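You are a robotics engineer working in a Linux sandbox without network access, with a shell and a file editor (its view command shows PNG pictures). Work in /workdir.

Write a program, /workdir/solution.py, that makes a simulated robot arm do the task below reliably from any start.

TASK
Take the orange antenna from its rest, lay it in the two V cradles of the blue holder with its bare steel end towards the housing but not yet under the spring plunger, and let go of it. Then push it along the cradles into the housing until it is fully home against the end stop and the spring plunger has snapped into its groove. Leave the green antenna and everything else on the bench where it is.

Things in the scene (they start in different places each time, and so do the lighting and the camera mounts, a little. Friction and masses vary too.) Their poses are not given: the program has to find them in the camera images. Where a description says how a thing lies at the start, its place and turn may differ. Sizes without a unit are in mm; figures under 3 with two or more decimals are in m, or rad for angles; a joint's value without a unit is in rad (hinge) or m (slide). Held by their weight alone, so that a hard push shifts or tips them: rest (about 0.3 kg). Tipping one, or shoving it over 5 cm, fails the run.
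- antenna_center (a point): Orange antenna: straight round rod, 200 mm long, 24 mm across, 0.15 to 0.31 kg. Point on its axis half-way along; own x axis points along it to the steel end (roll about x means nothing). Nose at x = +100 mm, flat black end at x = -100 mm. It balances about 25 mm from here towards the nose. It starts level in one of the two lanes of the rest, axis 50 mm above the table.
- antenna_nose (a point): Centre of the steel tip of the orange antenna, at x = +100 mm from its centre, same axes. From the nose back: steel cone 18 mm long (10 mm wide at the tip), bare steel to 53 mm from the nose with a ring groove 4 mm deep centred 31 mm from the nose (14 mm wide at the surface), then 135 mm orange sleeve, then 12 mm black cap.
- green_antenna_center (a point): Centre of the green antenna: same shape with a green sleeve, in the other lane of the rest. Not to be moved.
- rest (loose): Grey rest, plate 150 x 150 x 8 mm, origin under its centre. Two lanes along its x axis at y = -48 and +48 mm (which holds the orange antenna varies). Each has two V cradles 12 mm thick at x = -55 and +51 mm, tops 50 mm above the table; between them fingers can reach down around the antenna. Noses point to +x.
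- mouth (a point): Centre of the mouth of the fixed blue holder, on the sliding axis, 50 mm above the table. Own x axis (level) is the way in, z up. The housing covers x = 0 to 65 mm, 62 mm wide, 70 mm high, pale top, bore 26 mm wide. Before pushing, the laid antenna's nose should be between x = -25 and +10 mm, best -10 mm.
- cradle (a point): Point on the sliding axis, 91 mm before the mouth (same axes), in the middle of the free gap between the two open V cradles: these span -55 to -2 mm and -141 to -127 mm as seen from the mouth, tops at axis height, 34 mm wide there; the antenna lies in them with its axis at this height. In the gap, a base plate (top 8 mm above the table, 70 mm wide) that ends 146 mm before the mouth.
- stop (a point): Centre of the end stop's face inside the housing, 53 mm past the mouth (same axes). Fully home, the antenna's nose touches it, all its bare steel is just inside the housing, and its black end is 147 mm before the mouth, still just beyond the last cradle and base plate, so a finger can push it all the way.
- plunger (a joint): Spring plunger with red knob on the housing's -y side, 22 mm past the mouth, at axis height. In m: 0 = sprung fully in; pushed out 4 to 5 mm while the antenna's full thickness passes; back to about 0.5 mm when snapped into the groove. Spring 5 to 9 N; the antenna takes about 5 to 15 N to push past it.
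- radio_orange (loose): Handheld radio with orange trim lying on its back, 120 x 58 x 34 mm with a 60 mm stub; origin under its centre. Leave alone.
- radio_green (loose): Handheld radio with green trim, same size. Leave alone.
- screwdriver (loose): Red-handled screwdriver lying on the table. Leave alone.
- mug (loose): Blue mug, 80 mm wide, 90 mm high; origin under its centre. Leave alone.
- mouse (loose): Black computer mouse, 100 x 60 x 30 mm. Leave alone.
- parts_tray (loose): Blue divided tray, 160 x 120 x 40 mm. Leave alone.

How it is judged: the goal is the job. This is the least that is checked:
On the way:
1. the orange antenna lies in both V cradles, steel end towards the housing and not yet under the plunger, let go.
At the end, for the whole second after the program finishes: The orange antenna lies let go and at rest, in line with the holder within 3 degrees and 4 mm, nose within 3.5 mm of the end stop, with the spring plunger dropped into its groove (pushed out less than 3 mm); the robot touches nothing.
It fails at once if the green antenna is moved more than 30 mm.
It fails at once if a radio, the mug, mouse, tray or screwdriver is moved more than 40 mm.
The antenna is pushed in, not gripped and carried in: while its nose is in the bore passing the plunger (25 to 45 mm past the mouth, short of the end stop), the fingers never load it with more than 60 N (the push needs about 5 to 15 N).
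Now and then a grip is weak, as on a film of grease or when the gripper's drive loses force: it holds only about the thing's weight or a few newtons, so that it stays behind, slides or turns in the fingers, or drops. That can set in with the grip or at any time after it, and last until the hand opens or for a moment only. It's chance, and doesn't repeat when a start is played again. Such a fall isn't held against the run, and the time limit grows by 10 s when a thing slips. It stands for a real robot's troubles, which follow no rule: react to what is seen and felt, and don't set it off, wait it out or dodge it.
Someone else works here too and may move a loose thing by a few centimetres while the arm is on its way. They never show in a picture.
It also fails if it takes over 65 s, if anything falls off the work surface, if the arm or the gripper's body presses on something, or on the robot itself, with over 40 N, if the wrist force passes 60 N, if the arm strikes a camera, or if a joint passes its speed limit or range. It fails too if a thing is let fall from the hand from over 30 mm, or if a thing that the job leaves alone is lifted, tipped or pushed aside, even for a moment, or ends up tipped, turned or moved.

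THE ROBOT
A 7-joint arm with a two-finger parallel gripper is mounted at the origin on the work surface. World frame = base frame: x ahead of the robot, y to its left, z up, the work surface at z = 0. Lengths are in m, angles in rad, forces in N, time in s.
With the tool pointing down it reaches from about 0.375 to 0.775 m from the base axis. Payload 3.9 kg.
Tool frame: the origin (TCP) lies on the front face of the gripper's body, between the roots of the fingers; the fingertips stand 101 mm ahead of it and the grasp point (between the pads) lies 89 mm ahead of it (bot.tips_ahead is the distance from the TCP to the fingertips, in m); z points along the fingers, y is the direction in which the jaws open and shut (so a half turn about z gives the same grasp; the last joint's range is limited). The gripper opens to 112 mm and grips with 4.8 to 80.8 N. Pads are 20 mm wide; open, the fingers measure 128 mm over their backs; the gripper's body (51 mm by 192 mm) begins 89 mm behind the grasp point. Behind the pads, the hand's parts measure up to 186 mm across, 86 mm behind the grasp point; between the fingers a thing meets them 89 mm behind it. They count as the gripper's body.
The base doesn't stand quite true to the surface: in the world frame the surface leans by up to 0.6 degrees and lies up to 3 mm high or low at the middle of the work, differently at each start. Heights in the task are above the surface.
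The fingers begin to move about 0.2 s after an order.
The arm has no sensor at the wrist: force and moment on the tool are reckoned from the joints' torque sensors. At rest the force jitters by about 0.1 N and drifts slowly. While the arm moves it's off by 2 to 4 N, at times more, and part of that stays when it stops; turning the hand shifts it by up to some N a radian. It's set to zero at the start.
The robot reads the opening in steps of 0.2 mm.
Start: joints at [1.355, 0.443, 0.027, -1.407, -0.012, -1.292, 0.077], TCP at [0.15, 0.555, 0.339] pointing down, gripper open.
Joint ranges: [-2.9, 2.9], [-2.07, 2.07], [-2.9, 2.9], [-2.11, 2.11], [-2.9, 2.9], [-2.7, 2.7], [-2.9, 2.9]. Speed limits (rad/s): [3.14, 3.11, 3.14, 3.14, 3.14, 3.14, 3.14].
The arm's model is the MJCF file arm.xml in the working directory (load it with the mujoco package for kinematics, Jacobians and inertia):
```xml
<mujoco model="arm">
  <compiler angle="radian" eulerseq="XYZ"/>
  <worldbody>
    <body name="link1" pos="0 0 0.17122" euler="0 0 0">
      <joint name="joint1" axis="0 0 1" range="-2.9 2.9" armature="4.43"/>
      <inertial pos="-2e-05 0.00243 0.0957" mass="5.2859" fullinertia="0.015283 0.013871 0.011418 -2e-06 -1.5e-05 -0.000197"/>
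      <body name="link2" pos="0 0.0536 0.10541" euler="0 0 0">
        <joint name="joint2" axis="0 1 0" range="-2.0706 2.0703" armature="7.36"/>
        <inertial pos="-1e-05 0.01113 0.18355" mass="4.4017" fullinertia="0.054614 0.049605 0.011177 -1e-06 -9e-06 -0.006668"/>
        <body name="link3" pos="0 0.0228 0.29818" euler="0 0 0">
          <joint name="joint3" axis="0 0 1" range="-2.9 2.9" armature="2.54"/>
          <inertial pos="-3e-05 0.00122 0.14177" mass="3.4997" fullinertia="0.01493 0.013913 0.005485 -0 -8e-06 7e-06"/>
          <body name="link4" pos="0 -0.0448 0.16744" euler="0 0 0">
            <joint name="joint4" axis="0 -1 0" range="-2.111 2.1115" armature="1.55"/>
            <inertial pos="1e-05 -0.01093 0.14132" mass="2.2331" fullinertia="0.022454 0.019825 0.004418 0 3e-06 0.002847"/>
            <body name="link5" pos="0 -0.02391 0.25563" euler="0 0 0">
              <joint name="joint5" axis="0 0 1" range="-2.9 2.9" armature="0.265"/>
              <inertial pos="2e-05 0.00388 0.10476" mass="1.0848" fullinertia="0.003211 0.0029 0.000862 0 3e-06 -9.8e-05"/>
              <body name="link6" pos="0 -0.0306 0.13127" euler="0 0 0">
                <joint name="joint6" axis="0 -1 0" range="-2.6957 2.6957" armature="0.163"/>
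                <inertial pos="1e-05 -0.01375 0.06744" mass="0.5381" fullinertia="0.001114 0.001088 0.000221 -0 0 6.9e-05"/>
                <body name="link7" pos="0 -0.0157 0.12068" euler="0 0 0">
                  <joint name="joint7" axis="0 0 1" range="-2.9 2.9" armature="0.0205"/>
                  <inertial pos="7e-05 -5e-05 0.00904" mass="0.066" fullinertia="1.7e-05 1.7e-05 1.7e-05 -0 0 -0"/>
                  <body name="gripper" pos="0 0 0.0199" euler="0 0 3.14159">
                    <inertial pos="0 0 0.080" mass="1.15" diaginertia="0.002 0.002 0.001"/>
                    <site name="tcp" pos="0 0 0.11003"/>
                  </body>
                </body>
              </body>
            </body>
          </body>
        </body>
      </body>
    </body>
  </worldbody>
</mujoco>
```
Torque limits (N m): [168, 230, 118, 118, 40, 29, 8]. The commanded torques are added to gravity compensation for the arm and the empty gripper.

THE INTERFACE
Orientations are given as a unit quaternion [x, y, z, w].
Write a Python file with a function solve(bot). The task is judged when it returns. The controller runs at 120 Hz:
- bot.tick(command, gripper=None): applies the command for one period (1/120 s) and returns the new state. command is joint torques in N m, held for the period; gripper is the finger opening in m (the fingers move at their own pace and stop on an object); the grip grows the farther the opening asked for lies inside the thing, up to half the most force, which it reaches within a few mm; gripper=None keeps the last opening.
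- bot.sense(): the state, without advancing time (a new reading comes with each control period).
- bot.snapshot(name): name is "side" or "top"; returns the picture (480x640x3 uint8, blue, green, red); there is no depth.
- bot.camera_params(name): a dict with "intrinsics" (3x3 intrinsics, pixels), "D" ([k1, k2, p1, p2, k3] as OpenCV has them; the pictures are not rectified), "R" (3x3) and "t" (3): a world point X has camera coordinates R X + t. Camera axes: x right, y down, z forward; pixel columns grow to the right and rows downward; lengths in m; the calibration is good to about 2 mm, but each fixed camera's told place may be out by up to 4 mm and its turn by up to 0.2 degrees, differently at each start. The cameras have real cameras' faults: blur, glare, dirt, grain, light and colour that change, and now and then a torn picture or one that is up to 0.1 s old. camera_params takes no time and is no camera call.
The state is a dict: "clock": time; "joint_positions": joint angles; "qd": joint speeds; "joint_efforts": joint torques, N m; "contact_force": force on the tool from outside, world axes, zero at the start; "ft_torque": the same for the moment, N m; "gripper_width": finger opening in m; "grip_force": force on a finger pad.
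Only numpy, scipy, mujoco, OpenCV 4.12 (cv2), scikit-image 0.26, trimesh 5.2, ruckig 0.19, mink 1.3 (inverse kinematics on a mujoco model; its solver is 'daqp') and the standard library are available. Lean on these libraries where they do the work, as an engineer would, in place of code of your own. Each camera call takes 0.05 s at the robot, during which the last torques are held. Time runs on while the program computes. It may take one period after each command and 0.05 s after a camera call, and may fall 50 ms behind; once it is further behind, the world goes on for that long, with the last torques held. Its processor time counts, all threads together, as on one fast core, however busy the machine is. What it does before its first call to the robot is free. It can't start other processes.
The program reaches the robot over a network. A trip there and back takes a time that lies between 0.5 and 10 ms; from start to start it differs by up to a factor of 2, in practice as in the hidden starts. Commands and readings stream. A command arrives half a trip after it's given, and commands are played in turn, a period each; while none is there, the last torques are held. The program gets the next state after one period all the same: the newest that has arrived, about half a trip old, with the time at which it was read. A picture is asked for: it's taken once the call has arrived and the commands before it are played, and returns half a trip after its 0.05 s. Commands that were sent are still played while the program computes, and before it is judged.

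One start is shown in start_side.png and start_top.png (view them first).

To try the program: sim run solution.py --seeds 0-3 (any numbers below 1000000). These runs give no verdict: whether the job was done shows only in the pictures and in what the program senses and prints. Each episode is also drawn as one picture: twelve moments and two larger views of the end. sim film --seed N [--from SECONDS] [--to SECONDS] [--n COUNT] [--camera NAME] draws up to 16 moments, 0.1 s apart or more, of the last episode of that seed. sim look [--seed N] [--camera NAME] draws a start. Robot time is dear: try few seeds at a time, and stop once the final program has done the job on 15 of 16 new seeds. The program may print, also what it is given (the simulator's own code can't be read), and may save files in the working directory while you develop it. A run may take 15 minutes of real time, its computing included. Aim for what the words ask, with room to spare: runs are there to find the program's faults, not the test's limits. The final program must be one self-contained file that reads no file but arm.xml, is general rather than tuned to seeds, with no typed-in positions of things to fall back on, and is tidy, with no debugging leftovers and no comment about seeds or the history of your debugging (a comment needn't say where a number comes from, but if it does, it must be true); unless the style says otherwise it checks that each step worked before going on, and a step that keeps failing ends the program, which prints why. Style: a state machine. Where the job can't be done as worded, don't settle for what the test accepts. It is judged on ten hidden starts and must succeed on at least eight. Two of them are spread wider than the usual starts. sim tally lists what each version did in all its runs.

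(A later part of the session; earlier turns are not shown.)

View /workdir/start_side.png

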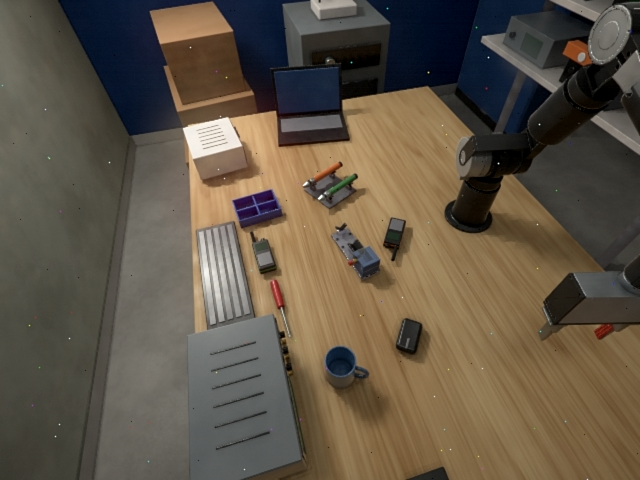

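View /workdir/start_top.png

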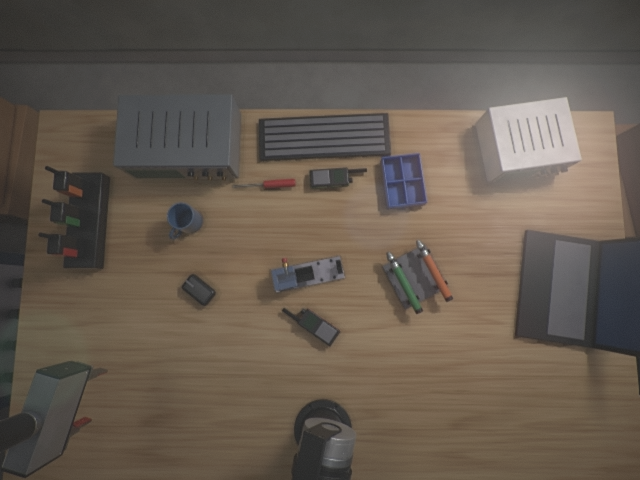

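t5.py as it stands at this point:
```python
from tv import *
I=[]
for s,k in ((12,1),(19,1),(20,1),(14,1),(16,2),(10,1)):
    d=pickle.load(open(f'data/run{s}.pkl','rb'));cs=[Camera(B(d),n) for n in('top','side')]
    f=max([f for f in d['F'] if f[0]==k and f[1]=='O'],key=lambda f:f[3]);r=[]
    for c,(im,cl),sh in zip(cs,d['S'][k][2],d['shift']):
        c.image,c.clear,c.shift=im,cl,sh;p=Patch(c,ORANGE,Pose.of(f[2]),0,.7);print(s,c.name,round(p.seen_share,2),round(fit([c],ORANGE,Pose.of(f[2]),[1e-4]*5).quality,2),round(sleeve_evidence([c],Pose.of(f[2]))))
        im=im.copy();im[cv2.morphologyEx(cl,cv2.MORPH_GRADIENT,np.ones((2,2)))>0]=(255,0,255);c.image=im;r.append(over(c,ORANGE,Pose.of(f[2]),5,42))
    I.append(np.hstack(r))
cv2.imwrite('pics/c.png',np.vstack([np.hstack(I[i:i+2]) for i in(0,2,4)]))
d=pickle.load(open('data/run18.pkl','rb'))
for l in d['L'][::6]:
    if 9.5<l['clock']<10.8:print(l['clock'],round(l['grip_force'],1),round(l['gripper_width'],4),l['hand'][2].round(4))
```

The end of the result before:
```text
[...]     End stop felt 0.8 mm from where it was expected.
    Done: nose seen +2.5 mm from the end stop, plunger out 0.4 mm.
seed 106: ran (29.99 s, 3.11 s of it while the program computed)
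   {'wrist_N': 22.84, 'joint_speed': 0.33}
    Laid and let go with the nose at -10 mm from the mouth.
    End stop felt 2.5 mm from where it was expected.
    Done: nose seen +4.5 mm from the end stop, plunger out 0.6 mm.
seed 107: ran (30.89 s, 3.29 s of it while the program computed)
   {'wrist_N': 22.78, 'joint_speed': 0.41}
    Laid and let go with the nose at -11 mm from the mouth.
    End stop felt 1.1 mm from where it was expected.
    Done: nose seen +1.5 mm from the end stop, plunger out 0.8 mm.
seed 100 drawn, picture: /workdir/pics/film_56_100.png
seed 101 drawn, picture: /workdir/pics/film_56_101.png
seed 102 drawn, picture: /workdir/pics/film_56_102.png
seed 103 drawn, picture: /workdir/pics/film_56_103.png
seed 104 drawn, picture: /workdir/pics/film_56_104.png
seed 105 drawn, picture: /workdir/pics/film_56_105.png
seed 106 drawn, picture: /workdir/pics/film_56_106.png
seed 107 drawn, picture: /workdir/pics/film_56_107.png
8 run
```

```bash
cd /workdir; sim run solution.py --seeds 108-115 | grep -v -e printed: -e drawn | sed 's/peaks (.*limit)://'
python - <<'E'
import cv2,glob,numpy as np
I=[]
for s in range(100,116):
    im=cv2.imread(sorted(glob.glob(f'pics/film_*_{s}.png'))[-1])
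    a=cv2.resize(im[60:200,90:210],(257,300),interpolation=cv2.INTER_CUBIC);b=cv2.resize(im[510:650,990:1110],(257,300),interpolation=cv2.INTER_CUBIC)
    t=cv2.resize(im[800:1020,140:500],(490,300),interpolation=cv2.INTER_CUBIC);cv2.putText(t,str(s),(5,290),0,.7,(0,0,0),2)
    I.append(np.hstack([t,cv2.convertScaleAbs(cv2.absdiff(a,b),alpha=3)[:,20:200]]))
I+=[I[0]*0]*2
cv2.imwrite('pics/c.png',np.vstack([np.hstack(I[i:i+3]) for i in range(0,18,3)]))
E
sim tally | tail -15
```

View /workdir/pics/c.png

```text
seed 108: ran (31.34 s, 3.48 s of it while the program computed)
   {'wrist_N': 25.36, 'joint_speed': 0.38}
    Laid and let go with the nose at -10 mm from the mouth.
    End stop felt 0.6 mm from where it was expected.
    Done: nose seen +1.9 mm from the end stop, plunger out 0.3 mm.
seed 109: ran (30.77 s, 3.66 s of it while the program computed)
   {'wrist_N': 23.55, 'joint_speed': 0.39}
    Laid and let go with the nose at -9 mm from the mouth.
    End stop felt 0.8 mm from where it was expected.
    Done: nose seen +1.9 mm from the end stop, plunger out 0.3 mm.
seed 110: ran (30.6 s, 3.73 s of it while the program computed)
   {'wrist_N': 23.21, 'joint_speed': 0.41}
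    Laid and let go with the nose at -10 mm from the mouth.
    End stop felt 2.7 mm from where it was expected.
    Done: nose seen +1.9 mm from the end stop, plunger out 0.6 mm.
seed 111: ran (31.2 s, 3.53 s of it while the program computed)
   {'wrist_N': 21.58, 'joint_speed': 0.39}
    Laid and let go with the nose at -10 mm from the mouth.
    End stop felt 0.9 mm from where it was expected.
    Done: nose seen +0.4 mm from the end stop, plunger out 0.5 mm.
seed 112: ran (30.75 s, 3.66 s of it while the program computed)
   {'wrist_N': 23.6, 'joint_speed': 0.38}
    Laid and let go with the nose at -10 mm from the mouth.
    End stop felt 1.5 mm from where it was expected.
    Done: nose seen +3.6 mm from the end stop, plunger out 1.0 mm.
seed 113: ran (29.92 s, 3.53 s of it while the program computed)
   {'wrist_N': 21.1, 'joint_speed': 0.4}
    Laid and let go with the nose at -10 mm from the mouth.
    End stop felt 0.0 mm from where it was expected.
    Done: nose seen +1.2 mm from the end stop, plunger out 0.2 mm.
seed 114: ran (31.42 s, 3.6 s of it while the program computed)
   {'wrist_N': 21.52, 'joint_speed': 0.41}
    Laid and let go with the nose at -10 mm from the mouth.
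    End stop felt 4.7 mm from where it was expected.
    Done: nose seen +2.4 mm from the end stop, plunger out 0.8 mm.
seed 115: ran (31.57 s, 3.57 s of it while the program computed)
   {'wrist_N': 22.24, 'joint_speed': 0.39}
    Laid and let go with the nose at -10 mm from the mouth.
    End stop felt 0.6 mm from where it was expected.
    Done: nose seen +1.9 mm from the end stop, plunger out 0.5 mm.
8 run
version 1, grab.py: 4 runs, on seeds 0-3; peak wrist force 0 N, highest fall 0 mm, largest shift of a thing to be left alone 0 mm
version 2, grab.py: 20 runs, on seeds 4-23; peak wrist force 0 N, highest fall 0 mm, largest shift of a thing to be left alone 0 mm
version 3, probe.py: 1 runs, on seeds 2; peak wrist force 66 N, highest fall 0 mm, largest shift of a thing to be left alone 0 mm
version 4, probe.py: 1 runs, on seeds 2; peak wrist force 2 N, highest fall 0 mm, largest shift of a thing to be left alone 0 mm
version 5, dev.py: 3 runs, on seeds 0-2; peak wrist force 22 N, highest fall 0 mm, largest shift of a thing to be left alone 8 mm
version 6, dev.py: 4 runs, on seeds 0-1,6,8; peak wrist force 22 N, highest fall 0 mm, largest shift of a thing to be left alone 1 mm
version 7, dev.py: 12 runs, on seeds 9-20; peak wrist force 24 N, highest fall 0 mm, largest shift of a thing to be left alone 2 mm
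version 8, dev.py: 3 runs, on seeds 7,12,22; peak wrist force 24 N, highest fall 6 mm, largest shift of a thing to be left alone 1 mm
version 9, solution.py as it stands: 16 runs, on seeds 100-115; peak wrist force 25 N, highest fall 0 mm, largest shift of a thing to be left alone 1 mm
```

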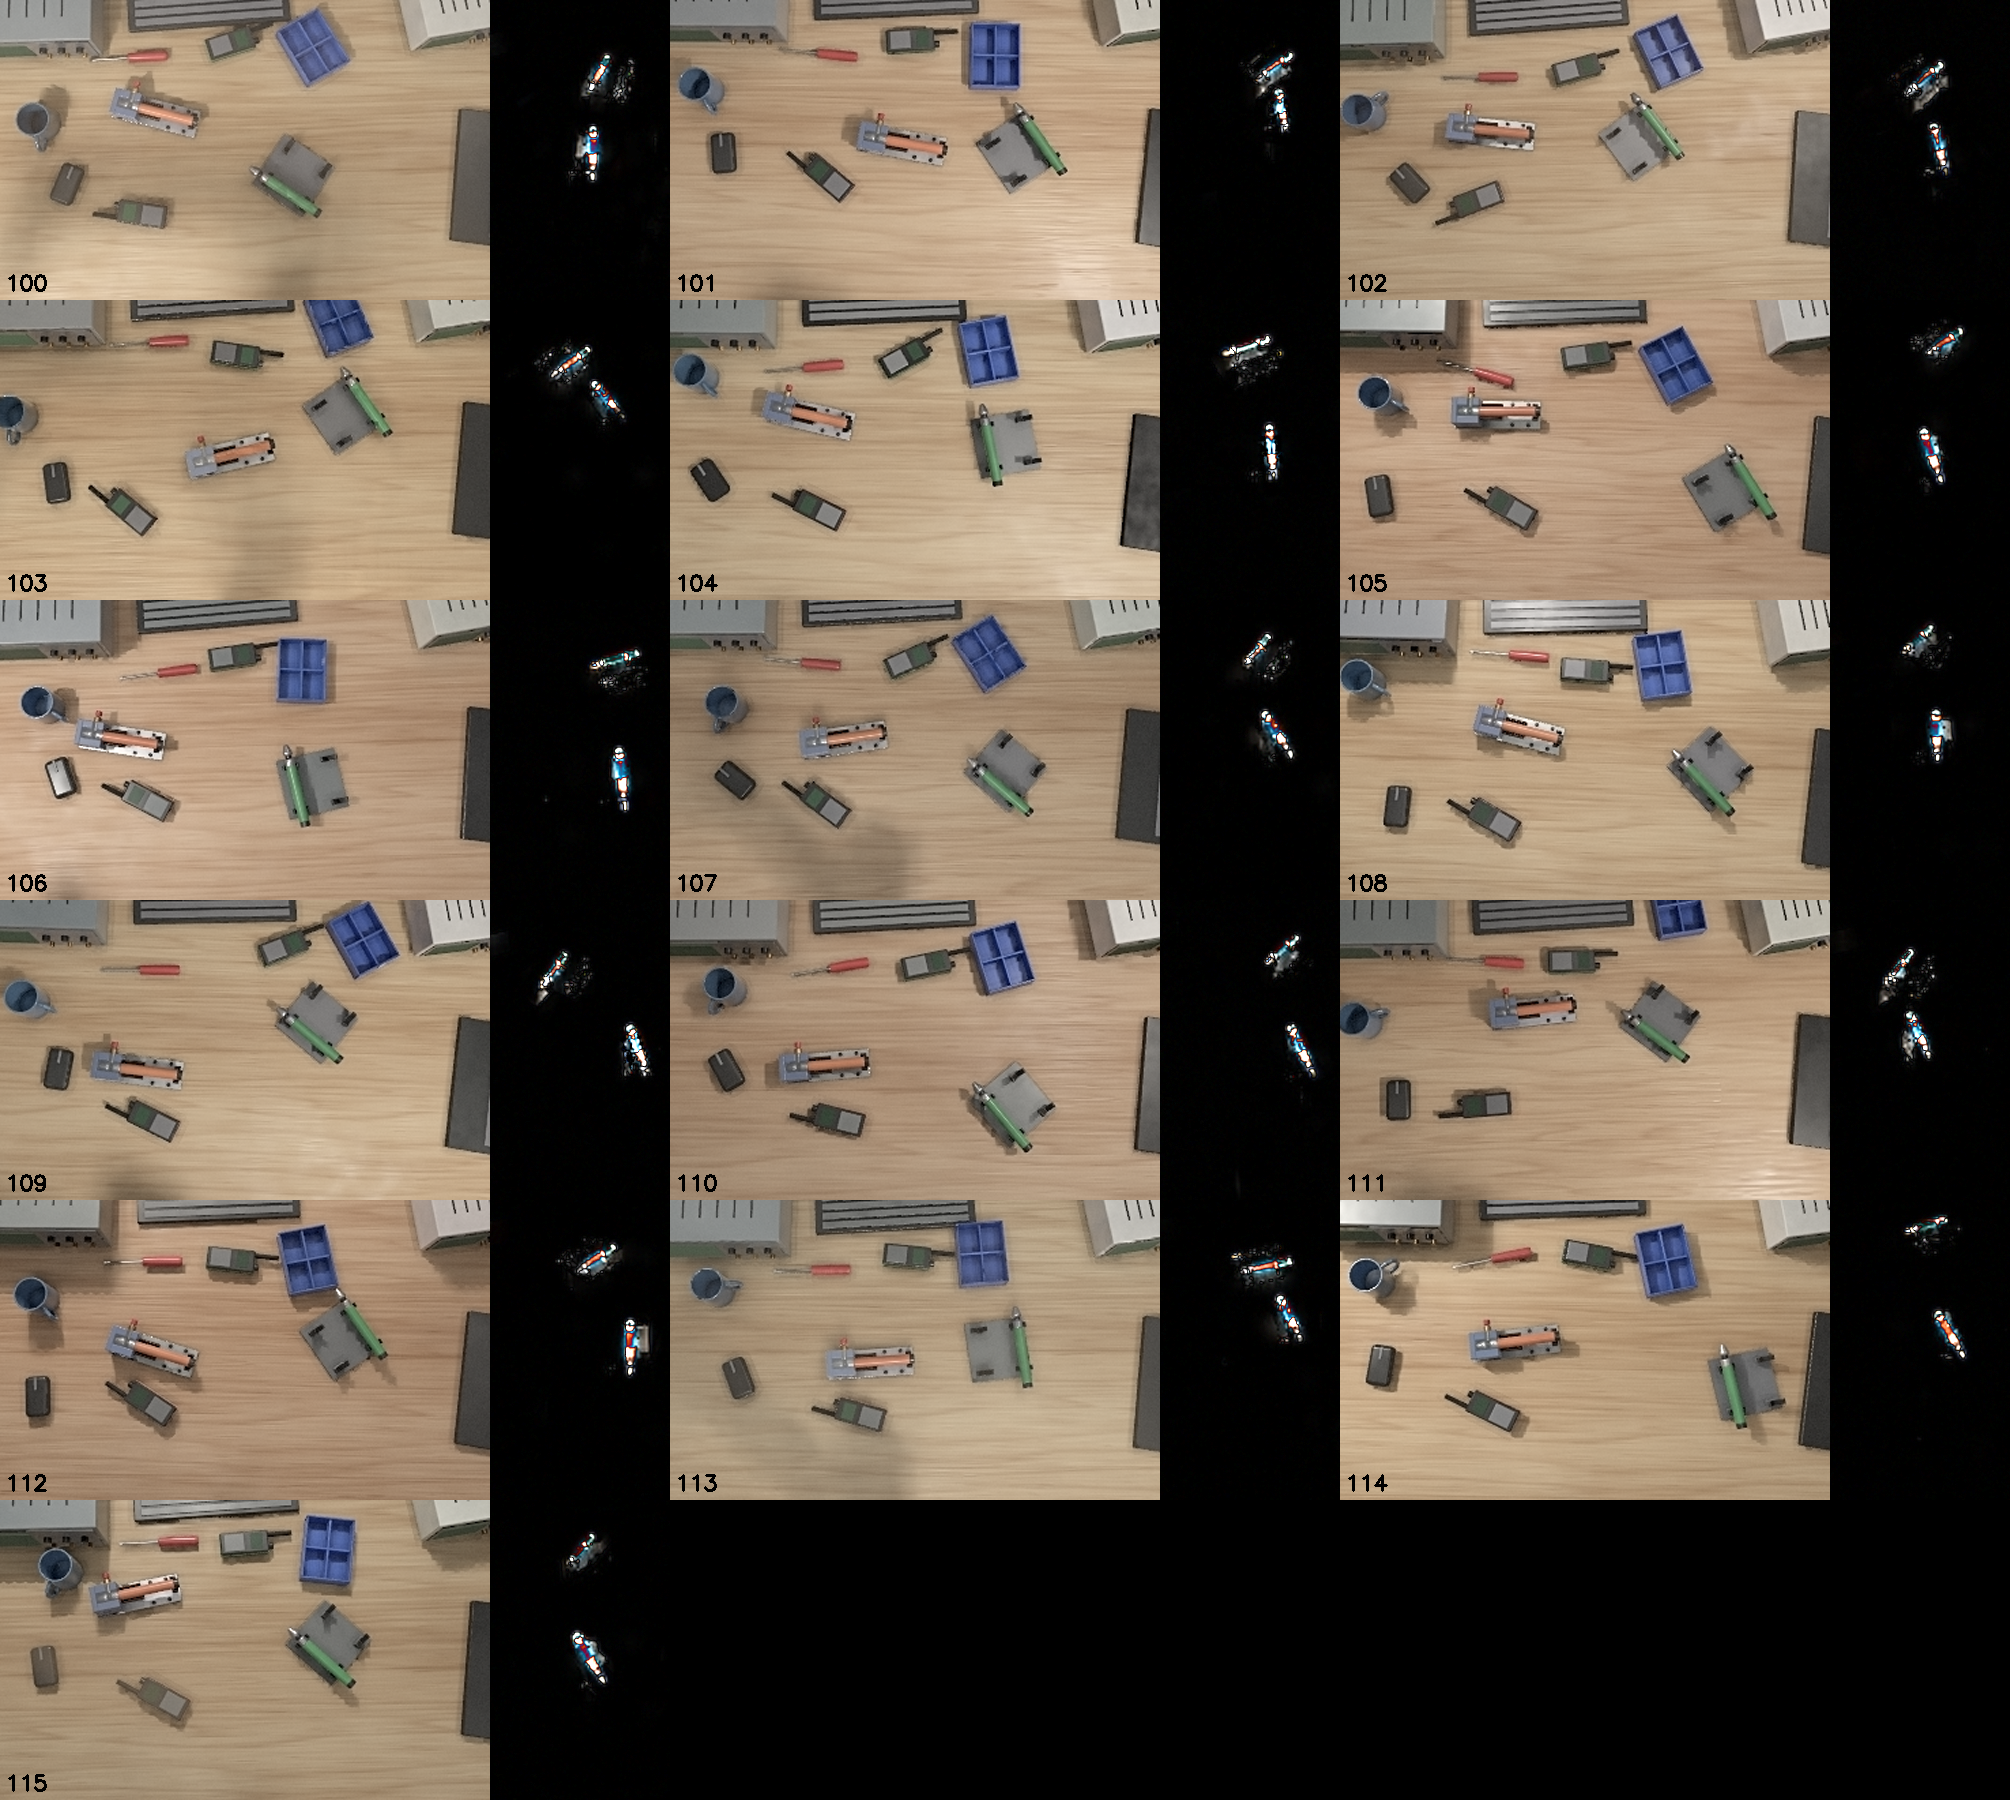

